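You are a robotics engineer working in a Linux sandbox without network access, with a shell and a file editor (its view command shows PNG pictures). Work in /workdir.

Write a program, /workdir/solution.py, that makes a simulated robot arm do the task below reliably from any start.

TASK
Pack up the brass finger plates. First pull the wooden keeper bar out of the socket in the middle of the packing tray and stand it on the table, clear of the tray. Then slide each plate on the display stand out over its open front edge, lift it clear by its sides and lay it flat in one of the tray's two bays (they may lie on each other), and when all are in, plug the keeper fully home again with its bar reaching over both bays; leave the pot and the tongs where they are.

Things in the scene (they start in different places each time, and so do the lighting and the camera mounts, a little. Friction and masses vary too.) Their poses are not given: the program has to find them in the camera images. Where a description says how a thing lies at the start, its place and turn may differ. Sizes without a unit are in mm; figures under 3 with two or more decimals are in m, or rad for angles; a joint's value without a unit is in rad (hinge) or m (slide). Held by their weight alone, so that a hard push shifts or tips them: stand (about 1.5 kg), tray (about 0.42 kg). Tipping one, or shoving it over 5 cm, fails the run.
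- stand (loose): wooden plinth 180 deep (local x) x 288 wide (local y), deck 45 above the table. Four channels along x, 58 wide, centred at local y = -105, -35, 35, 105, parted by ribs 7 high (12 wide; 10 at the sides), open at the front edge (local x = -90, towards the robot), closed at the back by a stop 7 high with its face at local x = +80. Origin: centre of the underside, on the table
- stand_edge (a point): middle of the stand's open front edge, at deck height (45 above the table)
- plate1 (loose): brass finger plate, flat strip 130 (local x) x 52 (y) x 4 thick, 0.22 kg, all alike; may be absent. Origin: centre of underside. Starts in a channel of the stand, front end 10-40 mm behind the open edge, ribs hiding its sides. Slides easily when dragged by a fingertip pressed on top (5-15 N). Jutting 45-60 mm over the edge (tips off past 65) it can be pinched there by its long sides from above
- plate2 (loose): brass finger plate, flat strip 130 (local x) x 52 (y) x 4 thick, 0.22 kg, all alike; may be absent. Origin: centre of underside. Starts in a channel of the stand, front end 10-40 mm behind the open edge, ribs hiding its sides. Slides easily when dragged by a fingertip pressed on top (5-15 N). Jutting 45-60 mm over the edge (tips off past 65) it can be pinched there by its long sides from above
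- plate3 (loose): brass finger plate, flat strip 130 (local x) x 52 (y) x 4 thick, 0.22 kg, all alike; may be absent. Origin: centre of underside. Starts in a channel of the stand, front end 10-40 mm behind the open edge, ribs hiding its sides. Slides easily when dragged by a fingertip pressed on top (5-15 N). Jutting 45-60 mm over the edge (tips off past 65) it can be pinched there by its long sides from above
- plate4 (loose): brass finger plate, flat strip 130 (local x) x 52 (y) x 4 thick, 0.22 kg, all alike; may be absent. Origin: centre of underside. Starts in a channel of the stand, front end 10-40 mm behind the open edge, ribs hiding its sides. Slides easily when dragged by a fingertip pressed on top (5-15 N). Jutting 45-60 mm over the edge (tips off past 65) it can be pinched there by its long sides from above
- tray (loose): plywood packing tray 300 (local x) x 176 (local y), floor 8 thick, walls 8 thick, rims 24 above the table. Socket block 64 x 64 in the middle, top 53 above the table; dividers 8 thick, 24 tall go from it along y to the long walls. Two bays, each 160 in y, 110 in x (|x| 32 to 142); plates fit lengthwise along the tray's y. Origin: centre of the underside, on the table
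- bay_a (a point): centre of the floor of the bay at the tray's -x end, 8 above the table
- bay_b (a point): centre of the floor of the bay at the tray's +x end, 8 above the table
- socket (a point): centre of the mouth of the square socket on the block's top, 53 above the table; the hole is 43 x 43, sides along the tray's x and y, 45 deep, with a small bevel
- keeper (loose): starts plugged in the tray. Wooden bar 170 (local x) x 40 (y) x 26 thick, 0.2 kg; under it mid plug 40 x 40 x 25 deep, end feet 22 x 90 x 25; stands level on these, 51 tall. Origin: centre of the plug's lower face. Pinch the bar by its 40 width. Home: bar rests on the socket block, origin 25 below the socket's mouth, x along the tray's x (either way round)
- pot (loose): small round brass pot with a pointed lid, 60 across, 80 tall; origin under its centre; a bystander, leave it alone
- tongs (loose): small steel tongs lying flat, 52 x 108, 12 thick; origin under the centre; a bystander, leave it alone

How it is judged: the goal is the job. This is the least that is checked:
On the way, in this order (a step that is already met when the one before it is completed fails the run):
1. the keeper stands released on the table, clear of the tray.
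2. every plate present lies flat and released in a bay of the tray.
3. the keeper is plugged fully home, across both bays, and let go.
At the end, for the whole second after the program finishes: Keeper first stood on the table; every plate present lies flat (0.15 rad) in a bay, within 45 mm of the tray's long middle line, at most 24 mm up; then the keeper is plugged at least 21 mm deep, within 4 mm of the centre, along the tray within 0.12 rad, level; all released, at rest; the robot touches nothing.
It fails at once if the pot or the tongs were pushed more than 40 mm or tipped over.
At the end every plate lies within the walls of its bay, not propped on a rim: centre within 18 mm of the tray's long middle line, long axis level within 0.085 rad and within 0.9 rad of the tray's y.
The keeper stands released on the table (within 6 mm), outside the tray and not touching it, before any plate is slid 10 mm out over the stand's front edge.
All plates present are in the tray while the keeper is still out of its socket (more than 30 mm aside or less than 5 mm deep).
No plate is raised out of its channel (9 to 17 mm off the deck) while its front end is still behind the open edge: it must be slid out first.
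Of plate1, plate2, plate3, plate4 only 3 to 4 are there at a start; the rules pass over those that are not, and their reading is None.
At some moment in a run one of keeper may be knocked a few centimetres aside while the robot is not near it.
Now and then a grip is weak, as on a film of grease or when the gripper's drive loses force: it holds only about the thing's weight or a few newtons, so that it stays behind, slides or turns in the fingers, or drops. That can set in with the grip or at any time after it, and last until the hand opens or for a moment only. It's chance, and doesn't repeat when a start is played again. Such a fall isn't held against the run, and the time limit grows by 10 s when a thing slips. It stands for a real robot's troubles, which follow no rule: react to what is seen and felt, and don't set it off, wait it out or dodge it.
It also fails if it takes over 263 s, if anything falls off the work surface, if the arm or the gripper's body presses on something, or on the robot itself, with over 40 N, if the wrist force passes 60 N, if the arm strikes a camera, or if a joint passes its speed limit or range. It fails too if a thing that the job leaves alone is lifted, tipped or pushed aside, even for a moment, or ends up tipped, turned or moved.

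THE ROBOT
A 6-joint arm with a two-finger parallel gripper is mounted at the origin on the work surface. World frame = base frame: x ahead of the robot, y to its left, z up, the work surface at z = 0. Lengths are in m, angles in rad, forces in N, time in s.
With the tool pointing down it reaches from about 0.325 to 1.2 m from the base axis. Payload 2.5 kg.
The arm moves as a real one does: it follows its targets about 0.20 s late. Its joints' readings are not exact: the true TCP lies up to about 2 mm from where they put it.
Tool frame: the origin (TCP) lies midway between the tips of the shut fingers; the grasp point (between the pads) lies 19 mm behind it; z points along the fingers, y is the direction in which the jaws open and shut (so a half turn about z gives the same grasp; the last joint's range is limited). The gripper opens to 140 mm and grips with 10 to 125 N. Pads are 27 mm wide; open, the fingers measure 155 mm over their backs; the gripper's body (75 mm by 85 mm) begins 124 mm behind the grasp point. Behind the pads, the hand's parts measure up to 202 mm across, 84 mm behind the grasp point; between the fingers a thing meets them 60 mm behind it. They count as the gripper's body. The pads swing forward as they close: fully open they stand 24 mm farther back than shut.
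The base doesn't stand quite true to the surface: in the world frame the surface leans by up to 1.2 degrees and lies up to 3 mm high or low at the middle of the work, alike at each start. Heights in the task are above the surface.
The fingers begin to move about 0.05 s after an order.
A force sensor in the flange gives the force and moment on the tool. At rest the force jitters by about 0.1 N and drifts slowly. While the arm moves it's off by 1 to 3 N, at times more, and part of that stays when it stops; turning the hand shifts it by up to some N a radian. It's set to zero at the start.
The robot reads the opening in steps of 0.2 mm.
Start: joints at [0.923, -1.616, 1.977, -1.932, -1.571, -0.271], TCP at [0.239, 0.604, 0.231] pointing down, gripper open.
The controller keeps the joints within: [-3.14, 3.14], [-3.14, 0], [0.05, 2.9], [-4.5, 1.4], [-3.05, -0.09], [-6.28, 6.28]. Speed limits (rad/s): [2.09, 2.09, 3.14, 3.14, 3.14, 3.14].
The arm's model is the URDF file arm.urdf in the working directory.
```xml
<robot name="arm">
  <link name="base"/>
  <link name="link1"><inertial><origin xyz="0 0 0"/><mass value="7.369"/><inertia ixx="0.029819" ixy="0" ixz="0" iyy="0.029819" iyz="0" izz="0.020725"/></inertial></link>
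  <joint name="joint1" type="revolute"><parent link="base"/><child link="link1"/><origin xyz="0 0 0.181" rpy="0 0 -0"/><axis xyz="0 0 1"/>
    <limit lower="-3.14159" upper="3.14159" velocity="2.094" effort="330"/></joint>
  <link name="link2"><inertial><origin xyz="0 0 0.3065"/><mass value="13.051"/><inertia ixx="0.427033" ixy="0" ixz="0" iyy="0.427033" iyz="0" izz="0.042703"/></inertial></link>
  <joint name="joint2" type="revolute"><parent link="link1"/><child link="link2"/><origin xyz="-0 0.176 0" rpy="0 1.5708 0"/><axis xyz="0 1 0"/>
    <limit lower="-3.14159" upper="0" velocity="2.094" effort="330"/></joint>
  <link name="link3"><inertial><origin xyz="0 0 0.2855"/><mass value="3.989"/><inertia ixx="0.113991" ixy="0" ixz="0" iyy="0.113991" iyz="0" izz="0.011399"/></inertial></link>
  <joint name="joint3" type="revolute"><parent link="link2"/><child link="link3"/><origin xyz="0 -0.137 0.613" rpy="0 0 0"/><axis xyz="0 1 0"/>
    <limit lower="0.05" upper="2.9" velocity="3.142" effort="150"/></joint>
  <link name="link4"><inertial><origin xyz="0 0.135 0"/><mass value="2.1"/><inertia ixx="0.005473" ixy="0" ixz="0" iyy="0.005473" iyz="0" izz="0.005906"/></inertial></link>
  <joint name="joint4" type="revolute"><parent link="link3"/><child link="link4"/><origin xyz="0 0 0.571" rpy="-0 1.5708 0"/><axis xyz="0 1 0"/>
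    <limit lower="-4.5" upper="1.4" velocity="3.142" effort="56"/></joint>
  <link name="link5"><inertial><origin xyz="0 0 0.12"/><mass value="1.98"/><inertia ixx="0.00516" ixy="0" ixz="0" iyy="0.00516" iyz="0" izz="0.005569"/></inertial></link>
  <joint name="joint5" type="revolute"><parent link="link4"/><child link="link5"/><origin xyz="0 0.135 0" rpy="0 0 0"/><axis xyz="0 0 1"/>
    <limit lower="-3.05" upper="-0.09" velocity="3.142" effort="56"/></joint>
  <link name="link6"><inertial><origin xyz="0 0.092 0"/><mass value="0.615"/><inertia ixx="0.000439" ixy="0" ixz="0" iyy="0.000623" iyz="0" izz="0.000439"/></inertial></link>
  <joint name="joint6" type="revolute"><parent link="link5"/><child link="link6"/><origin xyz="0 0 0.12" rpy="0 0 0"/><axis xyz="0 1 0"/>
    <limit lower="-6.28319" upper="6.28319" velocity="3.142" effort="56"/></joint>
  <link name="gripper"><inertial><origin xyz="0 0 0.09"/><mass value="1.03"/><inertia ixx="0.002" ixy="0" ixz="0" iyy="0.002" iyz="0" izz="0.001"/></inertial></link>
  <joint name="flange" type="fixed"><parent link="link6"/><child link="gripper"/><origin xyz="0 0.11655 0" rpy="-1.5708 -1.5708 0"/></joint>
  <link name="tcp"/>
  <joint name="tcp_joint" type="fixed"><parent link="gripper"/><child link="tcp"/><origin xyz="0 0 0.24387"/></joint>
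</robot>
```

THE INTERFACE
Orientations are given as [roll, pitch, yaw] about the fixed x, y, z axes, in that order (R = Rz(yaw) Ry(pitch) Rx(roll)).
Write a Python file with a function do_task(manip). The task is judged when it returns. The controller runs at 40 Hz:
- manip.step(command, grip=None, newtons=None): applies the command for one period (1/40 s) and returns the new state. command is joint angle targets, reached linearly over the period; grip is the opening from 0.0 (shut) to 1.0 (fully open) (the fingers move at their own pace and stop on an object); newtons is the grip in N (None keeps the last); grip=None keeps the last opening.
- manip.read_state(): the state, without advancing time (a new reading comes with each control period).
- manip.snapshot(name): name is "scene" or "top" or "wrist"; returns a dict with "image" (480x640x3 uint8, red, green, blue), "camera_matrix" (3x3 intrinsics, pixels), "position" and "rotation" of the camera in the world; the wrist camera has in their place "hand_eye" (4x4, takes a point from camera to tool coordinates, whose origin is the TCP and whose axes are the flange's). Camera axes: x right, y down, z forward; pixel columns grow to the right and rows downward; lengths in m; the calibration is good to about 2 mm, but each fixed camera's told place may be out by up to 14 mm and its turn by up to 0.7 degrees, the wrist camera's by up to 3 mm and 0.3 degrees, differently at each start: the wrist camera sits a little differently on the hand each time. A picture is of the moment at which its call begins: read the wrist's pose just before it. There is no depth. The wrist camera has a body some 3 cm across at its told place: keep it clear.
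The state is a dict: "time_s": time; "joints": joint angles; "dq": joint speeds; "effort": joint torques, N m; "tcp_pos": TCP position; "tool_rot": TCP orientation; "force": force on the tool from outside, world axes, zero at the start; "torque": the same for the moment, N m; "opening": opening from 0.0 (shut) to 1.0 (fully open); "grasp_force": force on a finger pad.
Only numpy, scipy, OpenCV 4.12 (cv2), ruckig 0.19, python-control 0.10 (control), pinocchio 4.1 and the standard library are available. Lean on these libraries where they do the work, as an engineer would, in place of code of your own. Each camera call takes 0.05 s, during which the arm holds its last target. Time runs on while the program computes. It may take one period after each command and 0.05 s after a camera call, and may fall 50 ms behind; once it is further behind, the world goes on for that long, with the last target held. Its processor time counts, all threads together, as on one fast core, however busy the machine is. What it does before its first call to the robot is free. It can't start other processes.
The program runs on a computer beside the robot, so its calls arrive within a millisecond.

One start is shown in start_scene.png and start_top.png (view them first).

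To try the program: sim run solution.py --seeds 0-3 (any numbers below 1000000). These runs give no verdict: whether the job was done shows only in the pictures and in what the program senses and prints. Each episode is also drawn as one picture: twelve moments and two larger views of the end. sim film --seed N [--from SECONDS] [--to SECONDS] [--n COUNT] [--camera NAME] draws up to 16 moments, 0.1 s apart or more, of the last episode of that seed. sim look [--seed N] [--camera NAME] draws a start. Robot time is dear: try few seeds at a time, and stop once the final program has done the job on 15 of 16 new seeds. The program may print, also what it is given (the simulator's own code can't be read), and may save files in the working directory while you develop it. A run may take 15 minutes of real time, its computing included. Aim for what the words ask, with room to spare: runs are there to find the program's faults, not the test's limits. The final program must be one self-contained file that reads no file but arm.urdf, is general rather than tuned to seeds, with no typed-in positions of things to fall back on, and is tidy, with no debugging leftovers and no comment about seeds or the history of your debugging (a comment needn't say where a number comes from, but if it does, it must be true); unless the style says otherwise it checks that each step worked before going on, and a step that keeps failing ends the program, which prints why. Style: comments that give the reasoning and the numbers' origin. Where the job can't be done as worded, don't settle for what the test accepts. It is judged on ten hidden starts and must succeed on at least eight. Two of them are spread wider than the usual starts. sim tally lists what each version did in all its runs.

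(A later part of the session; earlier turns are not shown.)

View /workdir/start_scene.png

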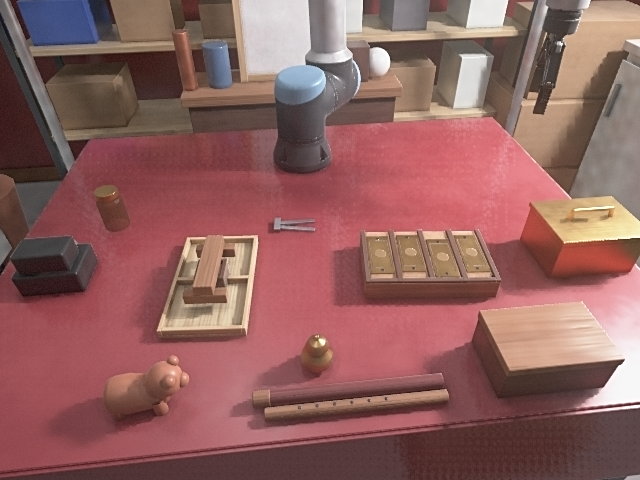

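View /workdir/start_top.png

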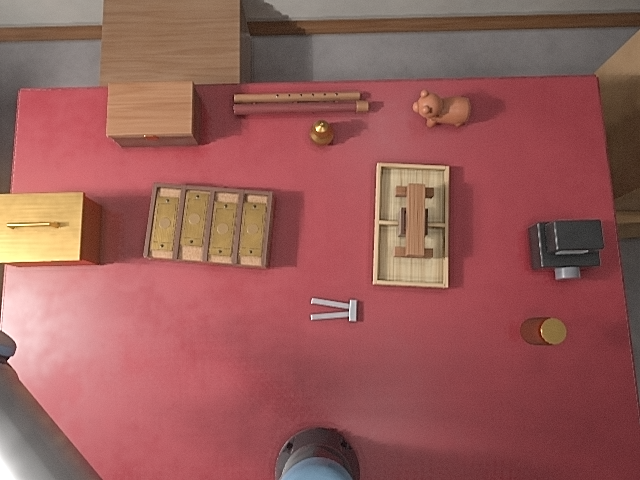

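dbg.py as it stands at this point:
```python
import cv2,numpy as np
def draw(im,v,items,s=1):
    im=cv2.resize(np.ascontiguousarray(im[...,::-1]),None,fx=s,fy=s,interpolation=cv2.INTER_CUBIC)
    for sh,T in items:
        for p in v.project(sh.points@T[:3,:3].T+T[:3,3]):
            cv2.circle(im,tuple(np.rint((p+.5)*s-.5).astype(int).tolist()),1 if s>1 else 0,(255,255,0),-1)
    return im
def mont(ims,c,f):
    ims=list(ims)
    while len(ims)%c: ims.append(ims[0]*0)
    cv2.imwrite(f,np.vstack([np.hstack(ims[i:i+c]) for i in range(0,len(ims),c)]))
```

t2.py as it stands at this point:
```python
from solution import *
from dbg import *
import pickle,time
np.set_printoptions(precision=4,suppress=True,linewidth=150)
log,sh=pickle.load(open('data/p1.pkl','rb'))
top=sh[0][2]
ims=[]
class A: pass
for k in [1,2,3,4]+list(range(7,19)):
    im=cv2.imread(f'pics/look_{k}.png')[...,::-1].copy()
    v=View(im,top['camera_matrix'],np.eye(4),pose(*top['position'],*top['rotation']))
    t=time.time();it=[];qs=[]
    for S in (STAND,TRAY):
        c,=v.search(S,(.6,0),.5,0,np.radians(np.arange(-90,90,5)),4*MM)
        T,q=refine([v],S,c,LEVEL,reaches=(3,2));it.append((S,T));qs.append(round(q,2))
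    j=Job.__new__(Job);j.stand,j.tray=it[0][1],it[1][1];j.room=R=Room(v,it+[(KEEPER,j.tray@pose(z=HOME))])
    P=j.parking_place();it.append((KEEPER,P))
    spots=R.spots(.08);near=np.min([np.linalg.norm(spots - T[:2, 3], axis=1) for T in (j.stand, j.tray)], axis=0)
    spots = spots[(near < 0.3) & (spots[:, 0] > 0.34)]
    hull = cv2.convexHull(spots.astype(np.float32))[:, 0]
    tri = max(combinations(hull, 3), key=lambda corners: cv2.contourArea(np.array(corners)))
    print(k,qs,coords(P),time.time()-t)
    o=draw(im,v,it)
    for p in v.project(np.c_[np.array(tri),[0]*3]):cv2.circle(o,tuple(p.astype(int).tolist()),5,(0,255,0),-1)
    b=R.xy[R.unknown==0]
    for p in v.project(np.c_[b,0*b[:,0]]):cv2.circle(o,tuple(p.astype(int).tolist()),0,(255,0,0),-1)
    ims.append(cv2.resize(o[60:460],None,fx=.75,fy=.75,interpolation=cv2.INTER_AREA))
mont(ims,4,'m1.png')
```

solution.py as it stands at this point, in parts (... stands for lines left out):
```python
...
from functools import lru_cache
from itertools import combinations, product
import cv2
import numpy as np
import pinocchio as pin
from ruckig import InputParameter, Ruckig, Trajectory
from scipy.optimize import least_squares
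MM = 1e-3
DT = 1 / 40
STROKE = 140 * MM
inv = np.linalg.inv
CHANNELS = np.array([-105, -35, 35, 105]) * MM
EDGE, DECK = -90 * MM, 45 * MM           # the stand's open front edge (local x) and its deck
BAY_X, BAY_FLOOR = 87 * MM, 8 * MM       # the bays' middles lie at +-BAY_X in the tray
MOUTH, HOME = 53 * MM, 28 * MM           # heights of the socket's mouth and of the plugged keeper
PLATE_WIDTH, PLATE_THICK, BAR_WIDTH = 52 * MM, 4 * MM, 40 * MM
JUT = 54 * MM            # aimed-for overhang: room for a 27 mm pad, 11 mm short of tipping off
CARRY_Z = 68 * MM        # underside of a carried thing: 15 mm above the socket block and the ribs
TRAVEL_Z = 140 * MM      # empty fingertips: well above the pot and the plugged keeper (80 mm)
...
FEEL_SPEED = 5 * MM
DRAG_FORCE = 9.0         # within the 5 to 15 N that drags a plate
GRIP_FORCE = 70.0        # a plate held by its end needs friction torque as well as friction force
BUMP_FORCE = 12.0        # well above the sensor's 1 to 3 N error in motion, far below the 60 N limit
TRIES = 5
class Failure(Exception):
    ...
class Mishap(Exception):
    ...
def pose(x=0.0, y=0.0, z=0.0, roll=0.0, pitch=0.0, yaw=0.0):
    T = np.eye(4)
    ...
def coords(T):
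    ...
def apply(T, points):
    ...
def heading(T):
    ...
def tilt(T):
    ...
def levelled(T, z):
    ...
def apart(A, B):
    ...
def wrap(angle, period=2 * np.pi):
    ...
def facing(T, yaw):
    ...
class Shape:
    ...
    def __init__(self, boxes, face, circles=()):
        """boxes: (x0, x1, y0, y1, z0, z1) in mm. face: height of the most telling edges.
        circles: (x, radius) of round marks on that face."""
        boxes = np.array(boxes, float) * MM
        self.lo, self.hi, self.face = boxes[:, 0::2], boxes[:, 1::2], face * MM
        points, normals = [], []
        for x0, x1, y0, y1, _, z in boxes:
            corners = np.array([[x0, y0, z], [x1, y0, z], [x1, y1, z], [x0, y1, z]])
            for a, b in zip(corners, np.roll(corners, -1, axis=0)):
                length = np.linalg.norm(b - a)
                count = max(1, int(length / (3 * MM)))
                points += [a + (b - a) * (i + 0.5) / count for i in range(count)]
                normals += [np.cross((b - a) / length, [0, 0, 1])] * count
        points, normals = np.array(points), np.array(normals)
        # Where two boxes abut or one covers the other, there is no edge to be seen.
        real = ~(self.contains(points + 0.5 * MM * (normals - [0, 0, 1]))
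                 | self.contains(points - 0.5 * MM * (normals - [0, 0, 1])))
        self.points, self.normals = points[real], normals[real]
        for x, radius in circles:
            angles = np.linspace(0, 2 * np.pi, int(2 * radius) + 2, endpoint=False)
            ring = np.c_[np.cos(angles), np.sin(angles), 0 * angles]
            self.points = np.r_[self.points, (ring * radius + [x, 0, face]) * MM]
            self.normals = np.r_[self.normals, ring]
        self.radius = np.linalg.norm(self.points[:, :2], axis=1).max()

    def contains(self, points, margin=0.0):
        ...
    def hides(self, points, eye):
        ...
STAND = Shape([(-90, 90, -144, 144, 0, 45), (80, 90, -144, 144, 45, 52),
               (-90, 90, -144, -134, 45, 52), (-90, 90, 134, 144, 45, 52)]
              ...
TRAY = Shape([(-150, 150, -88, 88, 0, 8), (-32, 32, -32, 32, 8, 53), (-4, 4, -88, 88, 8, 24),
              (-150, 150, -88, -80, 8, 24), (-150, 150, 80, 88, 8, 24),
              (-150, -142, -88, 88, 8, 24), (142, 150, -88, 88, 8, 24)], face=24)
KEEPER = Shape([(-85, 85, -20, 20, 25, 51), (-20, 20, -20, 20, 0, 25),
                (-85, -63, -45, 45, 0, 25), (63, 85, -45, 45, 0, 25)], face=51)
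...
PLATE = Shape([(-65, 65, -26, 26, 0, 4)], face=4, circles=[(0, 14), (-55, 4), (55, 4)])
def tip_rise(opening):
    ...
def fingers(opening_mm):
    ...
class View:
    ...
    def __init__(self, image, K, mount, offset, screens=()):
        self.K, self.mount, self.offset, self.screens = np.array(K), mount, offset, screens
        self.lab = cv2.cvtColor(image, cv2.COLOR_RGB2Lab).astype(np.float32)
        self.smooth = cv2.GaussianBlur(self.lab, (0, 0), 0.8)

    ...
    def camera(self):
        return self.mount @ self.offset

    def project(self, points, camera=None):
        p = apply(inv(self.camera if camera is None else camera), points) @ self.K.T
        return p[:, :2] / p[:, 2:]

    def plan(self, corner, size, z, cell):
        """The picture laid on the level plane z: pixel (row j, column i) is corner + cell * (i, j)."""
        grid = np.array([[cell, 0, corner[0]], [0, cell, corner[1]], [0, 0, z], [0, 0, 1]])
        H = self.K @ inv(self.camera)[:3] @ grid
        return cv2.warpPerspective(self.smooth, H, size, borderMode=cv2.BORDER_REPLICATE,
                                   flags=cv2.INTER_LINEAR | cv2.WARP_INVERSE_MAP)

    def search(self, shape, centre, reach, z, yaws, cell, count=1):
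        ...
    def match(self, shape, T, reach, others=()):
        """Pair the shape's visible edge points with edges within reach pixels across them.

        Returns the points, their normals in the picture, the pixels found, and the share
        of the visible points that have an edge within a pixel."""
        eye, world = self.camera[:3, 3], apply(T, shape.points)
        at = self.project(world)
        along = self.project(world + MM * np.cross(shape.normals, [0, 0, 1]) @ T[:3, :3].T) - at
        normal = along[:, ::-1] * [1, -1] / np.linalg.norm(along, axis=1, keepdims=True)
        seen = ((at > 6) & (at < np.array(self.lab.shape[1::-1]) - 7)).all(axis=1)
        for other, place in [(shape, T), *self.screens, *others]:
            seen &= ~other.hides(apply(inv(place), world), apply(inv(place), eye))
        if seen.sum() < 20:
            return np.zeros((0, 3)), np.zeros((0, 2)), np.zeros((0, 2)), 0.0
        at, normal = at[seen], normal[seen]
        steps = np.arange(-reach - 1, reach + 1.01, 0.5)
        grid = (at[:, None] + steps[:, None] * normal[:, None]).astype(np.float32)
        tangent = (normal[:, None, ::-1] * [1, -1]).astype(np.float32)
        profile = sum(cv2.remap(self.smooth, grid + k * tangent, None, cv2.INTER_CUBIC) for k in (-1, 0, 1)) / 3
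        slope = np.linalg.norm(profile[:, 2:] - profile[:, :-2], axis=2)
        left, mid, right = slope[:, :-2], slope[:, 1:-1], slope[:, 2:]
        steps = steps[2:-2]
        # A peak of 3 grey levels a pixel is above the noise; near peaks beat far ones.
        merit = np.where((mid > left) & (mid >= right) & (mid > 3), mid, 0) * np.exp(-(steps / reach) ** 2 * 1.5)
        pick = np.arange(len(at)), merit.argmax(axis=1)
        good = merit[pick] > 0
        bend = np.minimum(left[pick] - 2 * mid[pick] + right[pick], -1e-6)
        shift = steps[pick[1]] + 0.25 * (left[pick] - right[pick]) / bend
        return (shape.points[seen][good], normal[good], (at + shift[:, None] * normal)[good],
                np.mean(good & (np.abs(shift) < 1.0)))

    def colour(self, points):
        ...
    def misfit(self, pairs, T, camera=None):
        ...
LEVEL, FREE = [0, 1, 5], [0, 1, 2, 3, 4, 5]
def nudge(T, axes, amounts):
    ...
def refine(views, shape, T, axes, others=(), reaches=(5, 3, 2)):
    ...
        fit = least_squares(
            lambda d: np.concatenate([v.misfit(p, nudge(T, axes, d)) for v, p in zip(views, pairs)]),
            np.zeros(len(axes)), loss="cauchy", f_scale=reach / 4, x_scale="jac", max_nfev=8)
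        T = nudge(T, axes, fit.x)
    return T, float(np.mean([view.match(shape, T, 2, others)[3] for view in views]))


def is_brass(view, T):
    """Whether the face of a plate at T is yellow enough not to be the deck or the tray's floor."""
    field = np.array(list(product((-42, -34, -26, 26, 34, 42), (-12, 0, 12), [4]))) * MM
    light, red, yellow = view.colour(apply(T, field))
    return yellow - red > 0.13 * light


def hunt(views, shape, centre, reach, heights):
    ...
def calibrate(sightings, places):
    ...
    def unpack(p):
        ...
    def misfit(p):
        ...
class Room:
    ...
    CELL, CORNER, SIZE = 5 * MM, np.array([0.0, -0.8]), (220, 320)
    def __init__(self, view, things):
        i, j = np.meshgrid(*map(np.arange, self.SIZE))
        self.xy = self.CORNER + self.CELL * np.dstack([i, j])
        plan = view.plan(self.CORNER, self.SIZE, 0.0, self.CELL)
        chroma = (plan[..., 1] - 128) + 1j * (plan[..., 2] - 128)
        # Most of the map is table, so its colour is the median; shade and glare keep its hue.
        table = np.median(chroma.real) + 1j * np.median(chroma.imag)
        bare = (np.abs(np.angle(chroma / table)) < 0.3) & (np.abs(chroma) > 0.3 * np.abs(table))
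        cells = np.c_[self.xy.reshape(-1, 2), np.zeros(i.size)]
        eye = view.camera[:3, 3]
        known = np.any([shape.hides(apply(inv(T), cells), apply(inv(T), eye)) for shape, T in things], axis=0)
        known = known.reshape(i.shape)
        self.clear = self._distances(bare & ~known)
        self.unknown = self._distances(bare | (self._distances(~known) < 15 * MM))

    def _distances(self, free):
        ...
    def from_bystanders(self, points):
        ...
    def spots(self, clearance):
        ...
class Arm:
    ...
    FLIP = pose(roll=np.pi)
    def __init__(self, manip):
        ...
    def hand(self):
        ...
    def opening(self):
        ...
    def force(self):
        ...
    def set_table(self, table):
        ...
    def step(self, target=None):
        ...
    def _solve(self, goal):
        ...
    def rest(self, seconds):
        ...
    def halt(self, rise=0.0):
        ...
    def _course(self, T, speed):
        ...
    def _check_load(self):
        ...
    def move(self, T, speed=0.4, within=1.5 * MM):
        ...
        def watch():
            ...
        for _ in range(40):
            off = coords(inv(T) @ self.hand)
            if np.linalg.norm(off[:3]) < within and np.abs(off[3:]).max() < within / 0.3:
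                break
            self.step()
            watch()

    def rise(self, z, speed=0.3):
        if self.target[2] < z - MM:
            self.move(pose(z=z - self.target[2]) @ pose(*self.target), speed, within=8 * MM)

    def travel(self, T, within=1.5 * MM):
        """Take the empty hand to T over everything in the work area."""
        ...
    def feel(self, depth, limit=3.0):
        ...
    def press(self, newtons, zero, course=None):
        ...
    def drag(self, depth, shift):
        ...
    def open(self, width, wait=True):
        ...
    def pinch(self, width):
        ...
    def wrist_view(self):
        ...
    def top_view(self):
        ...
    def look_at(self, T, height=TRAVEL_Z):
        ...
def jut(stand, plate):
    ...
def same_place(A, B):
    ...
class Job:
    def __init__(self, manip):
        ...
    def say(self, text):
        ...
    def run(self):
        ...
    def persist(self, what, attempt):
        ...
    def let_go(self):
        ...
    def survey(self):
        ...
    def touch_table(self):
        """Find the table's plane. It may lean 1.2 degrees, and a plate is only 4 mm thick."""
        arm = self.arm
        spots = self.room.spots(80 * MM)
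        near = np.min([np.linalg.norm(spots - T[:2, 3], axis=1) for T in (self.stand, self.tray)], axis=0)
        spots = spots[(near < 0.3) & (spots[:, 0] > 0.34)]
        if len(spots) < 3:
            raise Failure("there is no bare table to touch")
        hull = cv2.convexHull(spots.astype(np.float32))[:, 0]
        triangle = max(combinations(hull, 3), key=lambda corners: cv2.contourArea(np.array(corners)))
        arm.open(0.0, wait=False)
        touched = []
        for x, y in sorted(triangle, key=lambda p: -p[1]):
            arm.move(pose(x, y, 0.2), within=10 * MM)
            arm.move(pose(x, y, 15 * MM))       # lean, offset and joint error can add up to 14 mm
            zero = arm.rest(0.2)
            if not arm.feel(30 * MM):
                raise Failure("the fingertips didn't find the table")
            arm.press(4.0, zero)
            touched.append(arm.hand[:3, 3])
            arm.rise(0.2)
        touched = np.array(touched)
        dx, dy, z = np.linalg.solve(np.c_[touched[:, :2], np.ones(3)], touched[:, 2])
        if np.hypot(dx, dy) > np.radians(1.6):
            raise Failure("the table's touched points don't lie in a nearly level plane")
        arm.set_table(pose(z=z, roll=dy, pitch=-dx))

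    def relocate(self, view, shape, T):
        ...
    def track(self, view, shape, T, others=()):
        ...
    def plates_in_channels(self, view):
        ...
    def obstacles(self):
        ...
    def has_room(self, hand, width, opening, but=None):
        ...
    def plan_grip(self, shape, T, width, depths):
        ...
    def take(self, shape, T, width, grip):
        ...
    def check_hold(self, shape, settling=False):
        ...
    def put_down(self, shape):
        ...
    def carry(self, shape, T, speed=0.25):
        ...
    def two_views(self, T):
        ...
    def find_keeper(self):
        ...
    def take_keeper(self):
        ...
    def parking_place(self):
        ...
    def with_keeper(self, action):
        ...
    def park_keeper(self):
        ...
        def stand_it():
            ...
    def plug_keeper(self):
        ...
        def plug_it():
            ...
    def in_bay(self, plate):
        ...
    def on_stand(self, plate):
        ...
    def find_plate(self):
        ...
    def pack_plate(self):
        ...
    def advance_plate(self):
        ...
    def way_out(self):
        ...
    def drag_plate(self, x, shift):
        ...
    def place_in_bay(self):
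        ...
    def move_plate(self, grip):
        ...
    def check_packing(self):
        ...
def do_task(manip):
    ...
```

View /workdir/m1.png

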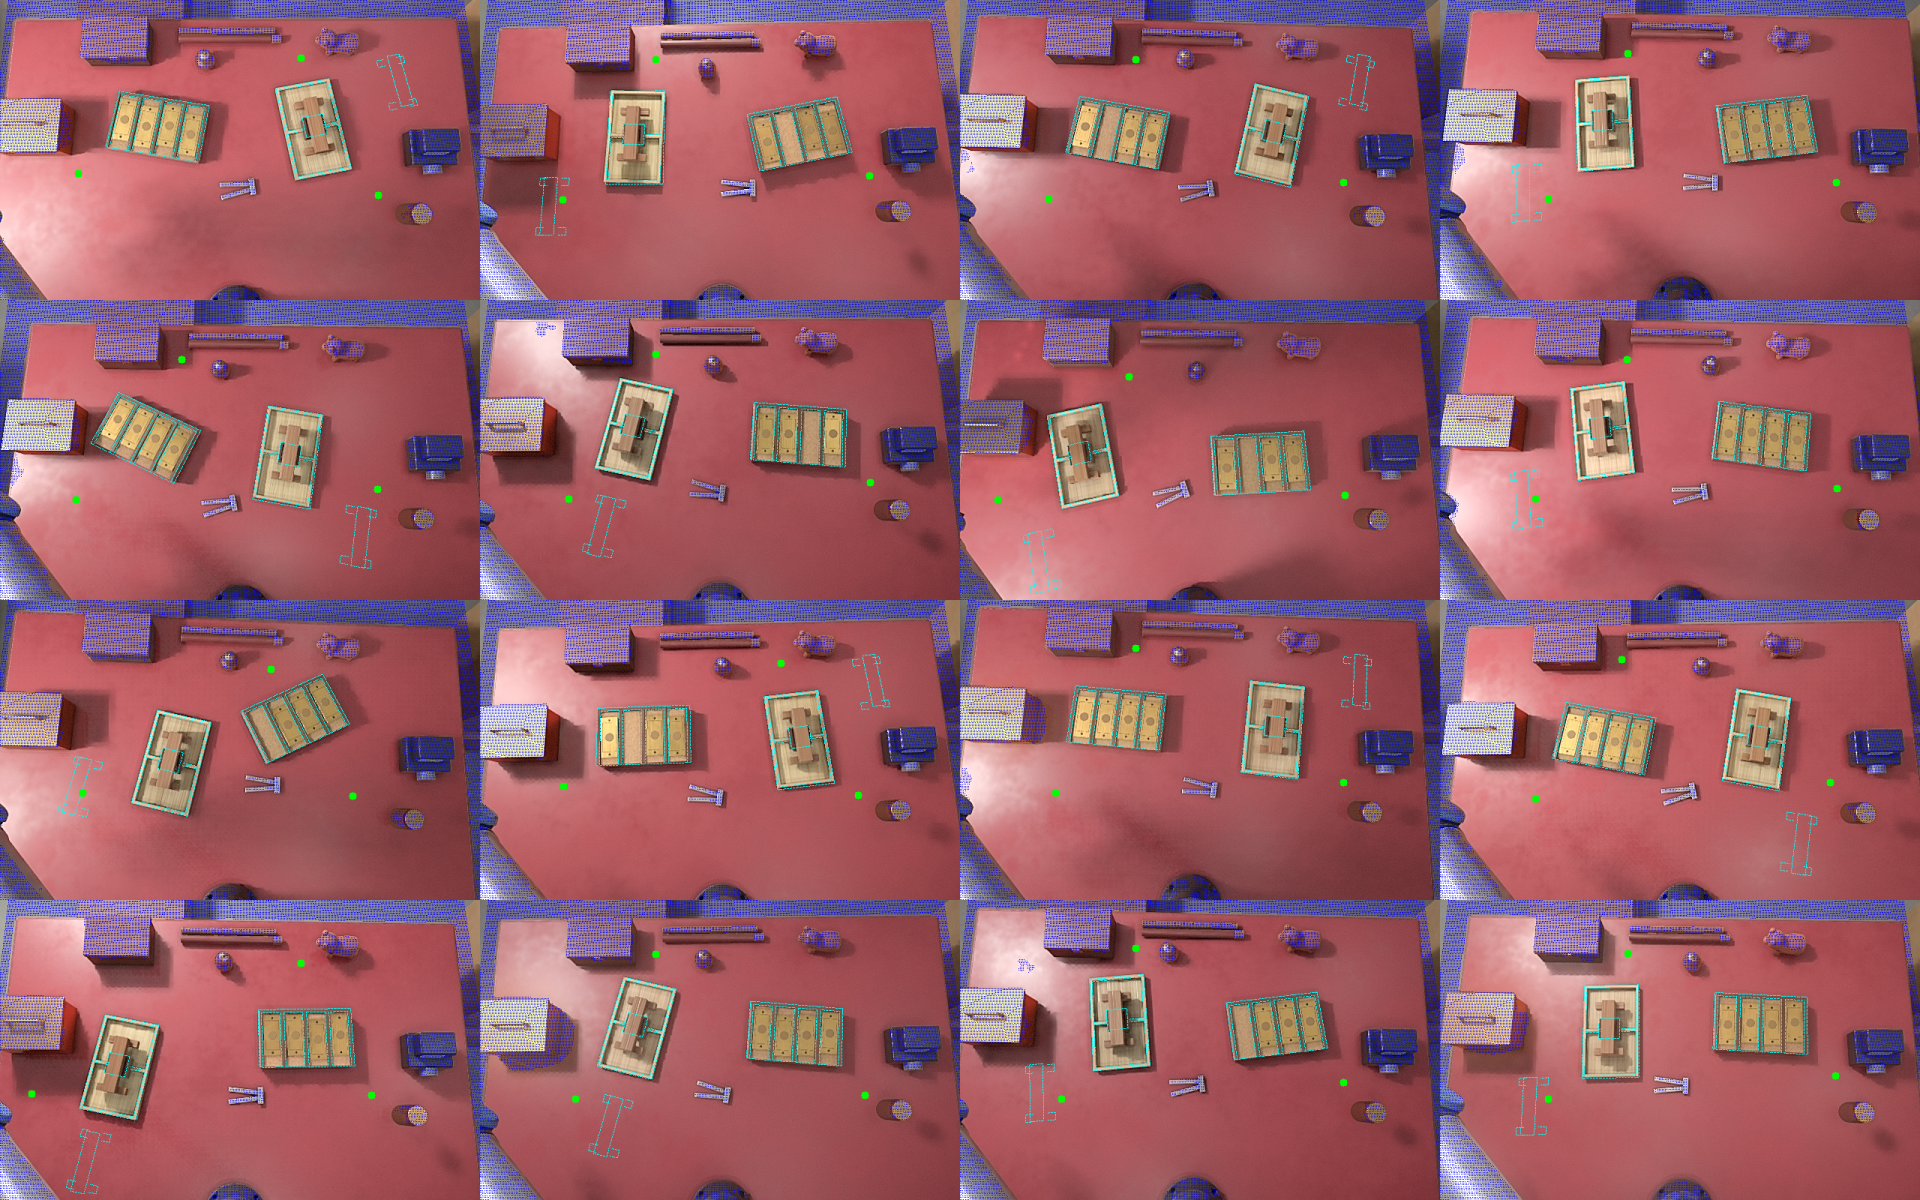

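```bash
cd /workdir; python3 - <<'E'
s=open('solution.py').read()
s=s.replace("< 0.3) & (np.abs(chroma)","< 0.25) & (np.abs(chroma)")
s=s.replace("        self.clear = self._distances(bare & ~known)\n","""        # A thing as red as the table still has an outline.
        outline = cv2.morphologyEx(plan[..., 0], cv2.MORPH_GRADIENT, np.ones((3, 3))) > 0.3 * plan[..., 0]
        self.clear = self._distances(bare & ~known & ~outline)
""")
s=s.replace("spots = self.room.spots(80 * MM)","spots = self.room.spots(95 * MM)")
open('solution.py','w').write(s)
s=open('t2.py').read().replace("spots(.08)","spots(.095)").replace("R.unknown==0","R.clear==0")
open('t2.py','w').write(s)
E
python3 t2.py >/dev/null
cat > dev.py <<'E'
"""Development harness: runs solution.py, logging states and pictures; may force drops (data/faults.json)."""
import sys, pickle, json, os, traceback, hashlib
sys.path.insert(0,'/workdir')
import numpy as np
import solution as S
class Tap:
    def __init__(s,m): s.m=m; s.log=[]; s.shots=[]; s.job=None; s.faults=[]; s.n=0; s.t0=None; s.until=-1; s.was=False
    def read_state(s): return s.m.read_state()
    def step(s,q,grip=None,newtons=None):
        a=s.job.arm; t=a.state['time_s']; held=a.load_width is not None
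        if held and not s.was: s.n+=1; s.t0=t; s.w=a.load_width
        s.was=held
        for f in s.faults:
            if held and f[0]==s.n and t-s.t0>=f[1] and len(f)==3:
                s.until=t+f[2]; f.append(1); print(f'FAULT {f} at {t:.1f}', S.coords(a.hand).round(3))
        if t<s.until and grip==0: grip=(s.w+0.003)/0.14
        r=s.m.step(q,grip=grip,newtons=newtons)
        s.log.append((r['time_s'],*a.target,*r['tcp_pos'],*r['force'],*r['torque'],r['opening'],r['grasp_force'])); return r
    def snapshot(s,n):
        a=s.job.arm; st=s.m.read_state(); d=s.m.snapshot(n)
        s.shots.append(dict(name=n,t=st['time_s'],shot=d,hand=a.hand,he=a.hand_eye,opening=a.opening,by=sys._getframe(2).f_code.co_name+'/'+sys._getframe(3).f_code.co_name,
             **{k:getattr(s.job,k,None) for k in('stand','tray','keeper','plate','held')},packed=list(s.job.packed),waiting=list(s.job.waiting))); return d
def do_task(m):
    np.set_printoptions(suppress=True,linewidth=200)
    tap=Tap(m); tap.job=job=S.Job(tap)
    k=0
    while True:
        try: os.close(os.open(f'data/run{k}.lock',os.O_CREAT|os.O_EXCL)); break
        except FileExistsError: k+=1
    tap.faults=json.load(open('data/faults.json')).get(str(k),[]) if os.path.exists('data/faults.json') else []
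    print('LOG',k)
    try: job.run()
    except (S.Failure,S.Mishap) as e: job.say(f'stopped: {e}')
    except Exception: print(traceback.format_exc())
    finally: pickle.dump((np.array(tap.log),tap.shots,job.room),open(f'data/run{k}.pkl','wb'))
E
time sim run dev.py --seeds 1
```

View /workdir/m1.png

```text
seed 1: ran (39.03 s, 1.43 s of it while the program computed)
  peaks (forces smoothed over 0.04 s; joint_speed as a share of its limit): {'wrist_N': 15.02, 'joint_speed': 0.66}
  printed:
    LOG 0
    [ 37.5 s] found the tray and the stand, with 0 plates
    [ 37.5 s] stopped: there should be three or four plates on the stand
seed 1 drawn, picture: /workdir/pics/film_4_1.png
1 run

real	1m25.880s
user	0m0.055s
sys	0m0.029s
```

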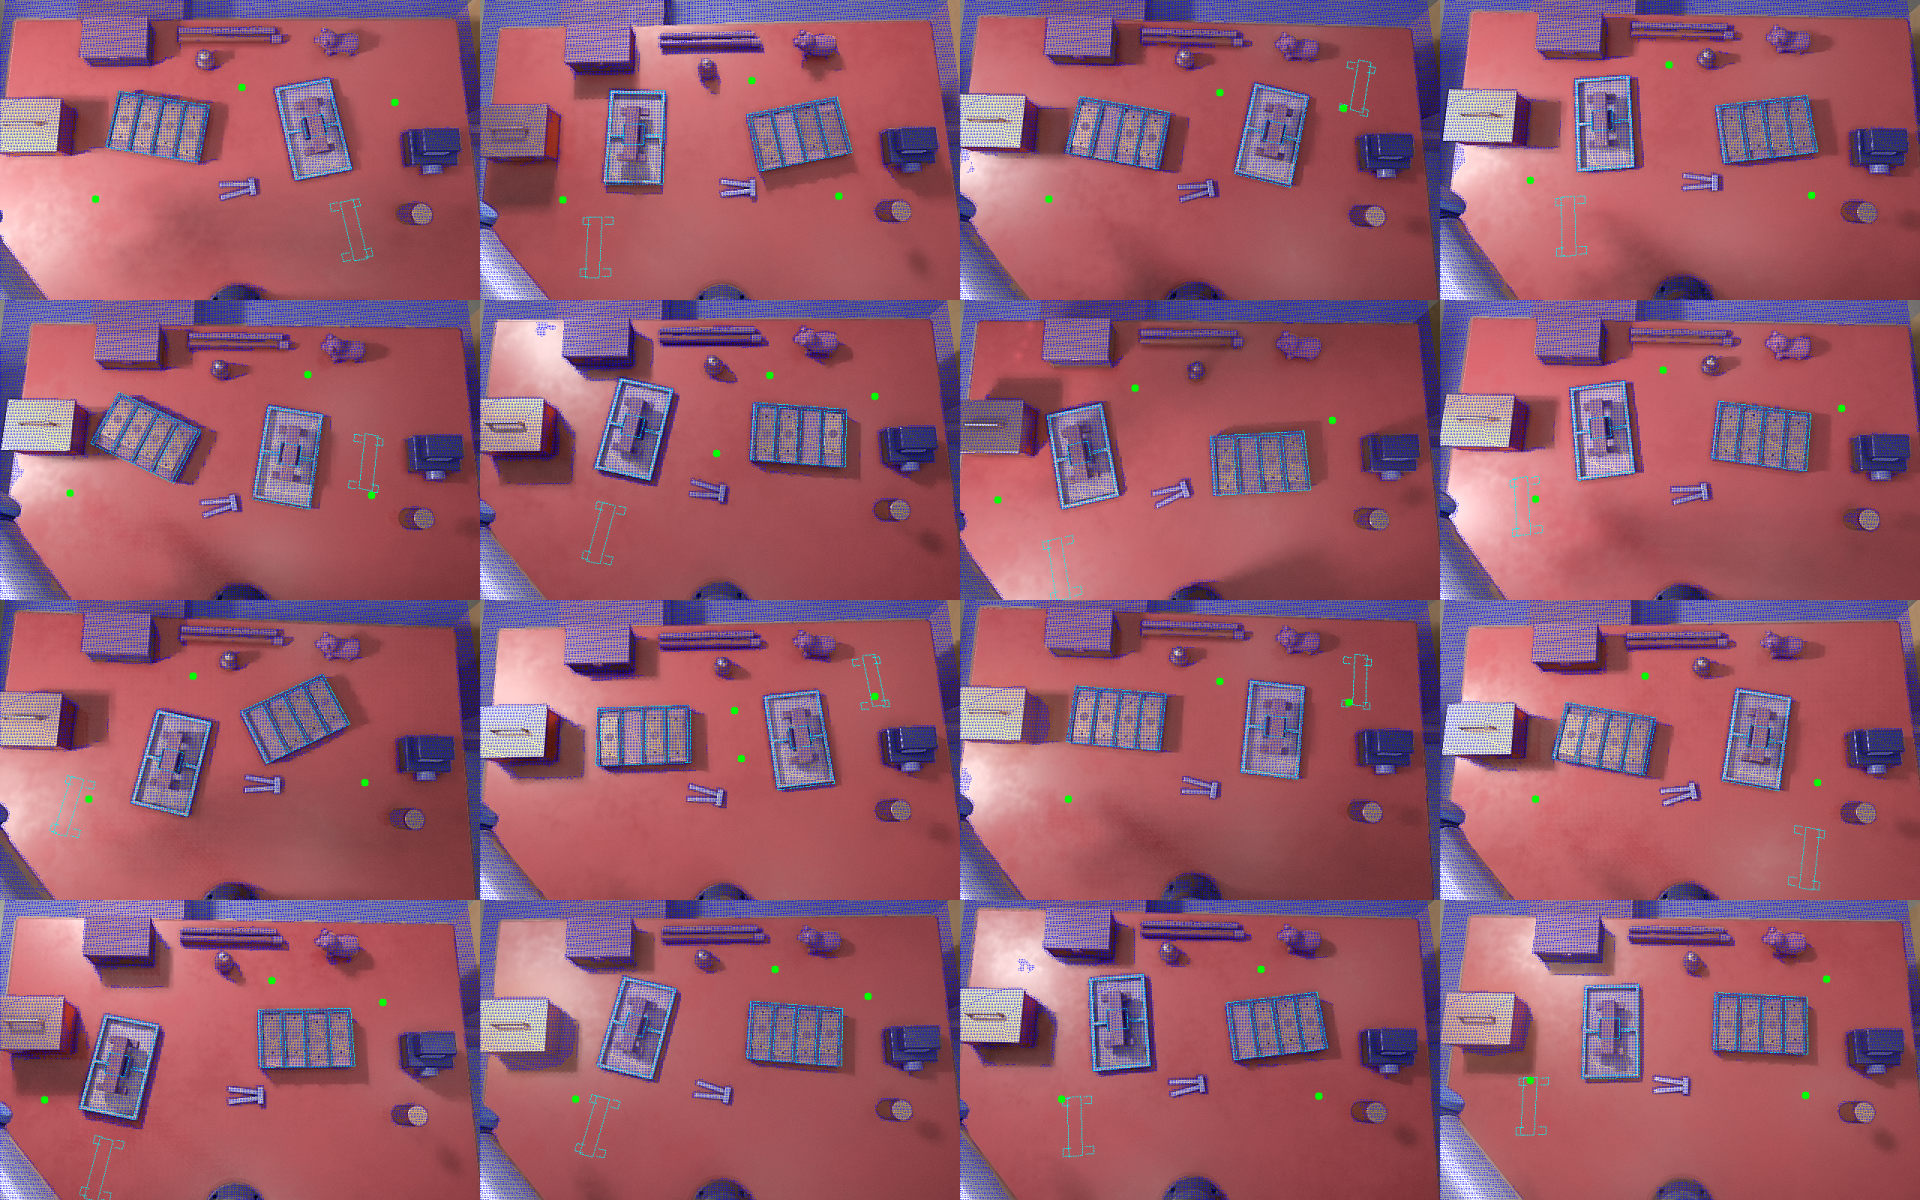

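```bash
cd /workdir; cat >> dbg.py <<'E'
import pickle
def load(k):
    import solution as S
    log,shots,room=pickle.load(open(f'data/run{k}.pkl','rb'))
    for s in shots:
        d=s['shot']
        if s['name']=='wrist':
            he=s['he'] if s['he'] is not None else S.Arm.FLIP@np.array(d['hand_eye'])
            s['v']=S.View(d['image'],d['camera_matrix'],s['hand'],he,[(S.fingers(round(s['opening']*1e3)),s['hand'])])
        s['im']=d['image']
    return log,shots,room
E
cat > t3.py <<'E'
from solution import *
from dbg import *
np.set_printoptions(precision=4,suppress=True,linewidth=150)
log,sh,_=load(0)
print([(round(s['t'],1),s['by']) for s in sh])
j=Job.__new__(Job);v=sh[1]['v'];st=j.relocate(v,STAND,sh[1]['stand']);print(coords(st),coords(sh[1]['stand']))
field = np.array(list(product((-42, -34, -26, 26, 34, 42), (-12, 0, 12), [4]))) * MM
it=[(STAND,st)]
for y in CHANNELS:
    start=st@pose(y=y,z=DECK)
    g,=v.search(PLATE,start[:3,3],.022,DECK,[heading(start)],.001)
    T,q=refine([v],PLATE,g,LEVEL,reaches=(3,2));print(q,v.colour(apply(T,field)));it.append((PLATE,T))
v2=sh[3]['v'];tr=j.relocate(v2,TRAY,sh[3]['tray']);print(v2.colour(apply(tr@pose(.115,0,.008,yaw=1.57),field)))
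mont([draw(sh[1]['im'],v,it),draw(sh[3]['im'],v2,[(TRAY,tr)])],2,'m1.png')
E
python3 t3.py
```

View /workdir/m1.png

```text
[(0.0, 'survey/run'), (30.7, 'look_at/survey'), (33.2, 'look_at/survey'), (35.3, 'look_at/survey'), (37.5, 'look_at/survey')]
[ 0.5453 -0.2537  0.      0.     -0.      0.1896] [ 0.536  -0.2325  0.      0.     -0.      0.1753]
0.7142857142857143 [164.2421   6.      27.0024]
0.9294117647058824 [172.0805   6.      27.8375]
0.49411764705882355 [188.7771   8.6655  20.9992]
1.0 [192.0204   6.      30.    ]
[195.4686   1.7998  18.3617]
```

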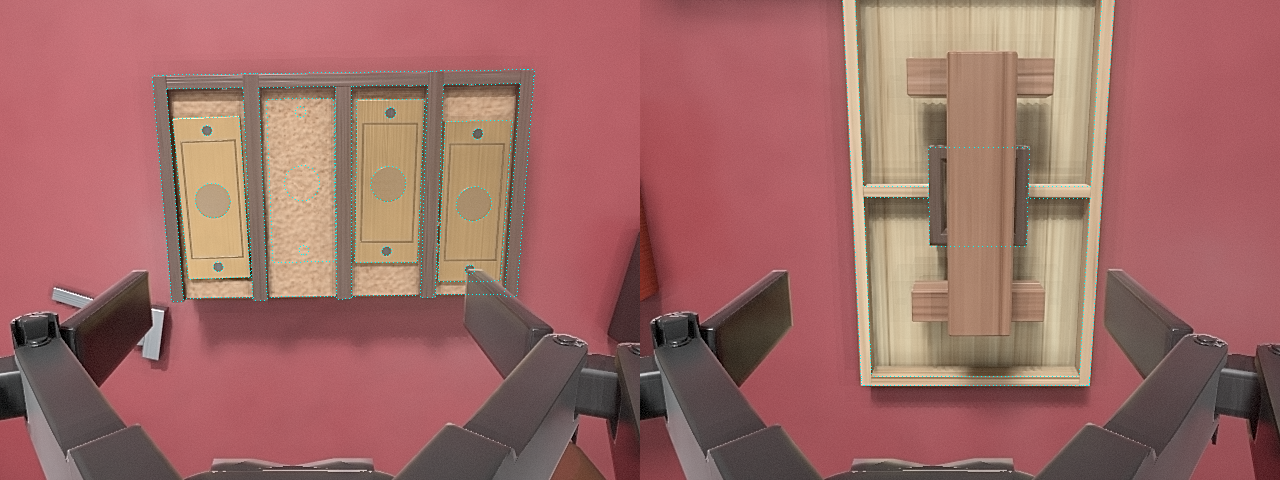

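```bash
cd /workdir; python3 - <<'E'
s=open('solution.py').read()
i=s.index("def is_brass");j=s.index("def hunt")
s=s[:i]+'''def shows_screws(view, T):
    """Whether a plate's grey screws show where T puts them: grain and shadows have no such spots."""
    ring = np.array([[np.cos(a), np.sin(a), 0] for a in np.arange(8) * np.pi / 4]) * MM
    spots = []
    for x in (-55 * MM, 55 * MM):
        centre = np.array([x, 0, PLATE_THICK])
        if view.sees(apply(T, centre + 6 * ring)).all():
            screw, brass = (view.colour(apply(T, centre + radius * ring)) for radius in (1.5, 7))
            spots.append(brass[2] - screw[2] > 12)      # brass has a yellowness of 25 to 40, a screw none
    return bool(spots) and all(spots)


'''+s[j:]
s=s.replace("is_brass","shows_screws")
s=s.replace('''        eye, world = self.camera[:3, 3], apply(T, shape.points)
''','''        world = apply(T, shape.points)
''')
s=s.replace('''        seen = ((at > 6) & (at < np.array(self.lab.shape[1::-1]) - 7)).all(axis=1)
        for other, place in [(shape, T), *self.screens, *others]:
            seen &= ~other.hides(apply(inv(place), world), apply(inv(place), eye))
''','''        seen = self.sees(world, [(shape, T), *others])
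''')
s=s.replace('''    def plan(self''','''    def sees(self, points, things=()):
        """Which points are in the picture and not behind the fingers or the (shape, pose) things."""
        at = self.project(points)
        seen = ((at > 6) & (at < np.array(self.smooth.shape[1::-1]) - 7)).all(axis=1)
        for shape, T in [*self.screens, *things]:
            seen &= ~shape.hides(apply(inv(T), points), apply(inv(T), self.camera[:3, 3]))
        return seen

    def plan(self''')
s=s.replace('''        self.lab = cv2.cvtColor(image, cv2.COLOR_RGB2Lab).astype(np.float32)
        self.smooth = cv2.GaussianBlur(self.lab, (0, 0), 0.8)''','''        self.smooth = cv2.GaussianBlur(cv2.cvtColor(image, cv2.COLOR_RGB2Lab).astype(np.float32), (0, 0), 0.8)''')
s=s.replace("int(2 * radius) + 2,","4 * radius,")
s=s.replace("if support > 0.6 and shows_screws(view, T):","if support > 0.5 and shows_screws(view, T):")
s=s.replace("(near < 0.3) & (spots[:, 0] > 0.34)","(near < 0.38) & (spots[:, 0] > 0.33)")
s=s.replace("arm.move(pose(x, y, 0.2), within=10 * MM)","arm.move(pose(x, y, 0.17), within=20 * MM)").replace("arm.rise(0.2)","arm.rise(0.17)")
s=s.replace("def rise(self, z, speed=0.3):","def rise(self, z):").replace("pose(*self.target), speed, within=8 * MM)","pose(*self.target), within=20 * MM)")
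open('solution.py','w').write(s)
E
python3 t3.py; time sim run dev.py --seeds 1
```

```text
[(0.0, 'survey/run'), (30.7, 'look_at/survey'), (33.2, 'look_at/survey'), (35.3, 'look_at/survey'), (37.5, 'look_at/survey')]
[ 0.5453 -0.2537  0.      0.     -0.      0.1896] [ 0.536  -0.2325  0.      0.     -0.      0.1753]
0.7671957671957672 [164.2231   6.      27.0024]
0.9278846153846154 [171.9439   6.      27.8495]
0.5096153846153846 [188.7711   8.6451  20.9995]
0.9903846153846154 [191.9967   6.      30.    ]
[195.4686   1.7998  18.3617]
seed 1: ran (153.17 s, 11.32 s of it while the program computed)
  peaks (forces smoothed over 0.04 s; joint_speed as a share of its limit): {'wrist_N': 17.29, 'joint_speed': 0.66}
  printed:
    LOG 1
    [ 38.6 s] found the tray and the stand, with 3 plates
    [ 41.0 s] DBG keeper [ 0.5555  0.2667  0.0261  0.0001 -0.0011  0.0126] 0.90
    [ 44.4 s] DBG hold [ 0.0004 -0.0013 -0.0312 -0.0042 -0.005   0.0156] 0.90 change [ 0.001  -0.0012  0.0003 -0.0039 -0.0051  0.0156]
    [ 46.5 s] DBG hold [ 0.0005 -0.0007 -0.0314  0.006   0.0038  0.0136] 0.87 change [ 0.0001  0.0006 -0.0002  0.0102  0.0088 -0.002 ]
    [ 47.4 s] DBG hold [ 0.0005 -0.0008 -0.0312  0.0066  0.0016  0.0139] 0.88 change [ 0.0001 -0.0001  0.0002  0.0006 -0.0022  0.0003]
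    [ 52.4 s] DBG keeper [ 0.2924  0.5007 -0.0034  0.0006 -0.0067 -0.018 ] 0.80
    [ 52.4 s] the keeper stands on the table
    [ 55.1 s] DBG plate [ 0.5218 -0.1537  0.0421 -0.0001 -0.0002  0.2579] 0.96 jut -0.0228 tray [-0.0407 -0.4209  0.0421 -0.0001 -0.0002  0.245 ]
    [ 64.4 s] DBG plate [ 0.4561 -0.1683  0.0423 -0.0151  0.0107  0.2384] 0.97 jut 0.0496 tray [-0.1066 -0.4346  0.0423 -0.0151  0.0107  0.2254]
    [ 67.1 s] packing plate 1: the fingers shut to 47 mm instead of 52; looking again
    [ 74.3 s] DBG hunted [ 0.4577 -0.1678  0.0364 -0.052   0.0206  0.2789] 0.61
    [ 77.0 s] packing plate 1: the fingers shut to 48 mm instead of 52; looking again
    [ 84.0 s] DBG hunted [ 0.458  -0.1674  0.0365 -0.0531  0.0236  0.3105] 0.60
    [ 86.8 s] packing plate 1: the fingers shut to 48 mm instead of 52; looking again
    [ 98.0 s] DBG hunted [ 0.4586 -0.1622  0.0397  0.1496  0.1193  0.2892] 0.37
    [100.8 s] packing plate 1: the fingers shut to 47 mm instead of 52; looking again
    [108.3 s] DBG hunted [ 0.4585 -0.1654  0.0368 -0.0489  0.0213  0.2766] 0.63
    [111.6 s] packing plate 1: it slipped out of the fingers; looking again
    [118.5 s] DBG hunted [ 0.459  -0.1662  0.0364 -0.0524  0.0242  0.2934] 0.60
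    [121.3 s] packing plate 1: the fingers shut to 48 mm instead of 52; looking again
    [128.1 s] DBG hunted [ 0.4597 -0.1673  0.0365 -0.0482  0.0203  0.3072] 0.60
    [130.8 s] packing plate 1: the fingers shut to 48 mm instead of 52; looking again
    [137.7 s] DBG hunted [ 0.46   -0.1678  0.0364 -0.0538  0.0257  0.3167] 0.58
    [140.5 s] packing plate 1: the fingers shut to 48 mm instead of 52; looking again
    [147.7 s] DBG hunted [ 0.4602 -0.1686  0.0365 -0.0514  0.0226  0.3207] 0.59
    [150.4 s] packing plate 1: the fingers shut to 48 mm instead of 52; looking again
    [151.8 s] stopped: packing plate 1 keeps failing: the fingers shut to 48 mm instead of 52
seed 1 drawn, picture: /workdir/pics/film_5_1.png
1 run

real	5m50.197s
user	0m0.076s
sys	0m0.016s
```

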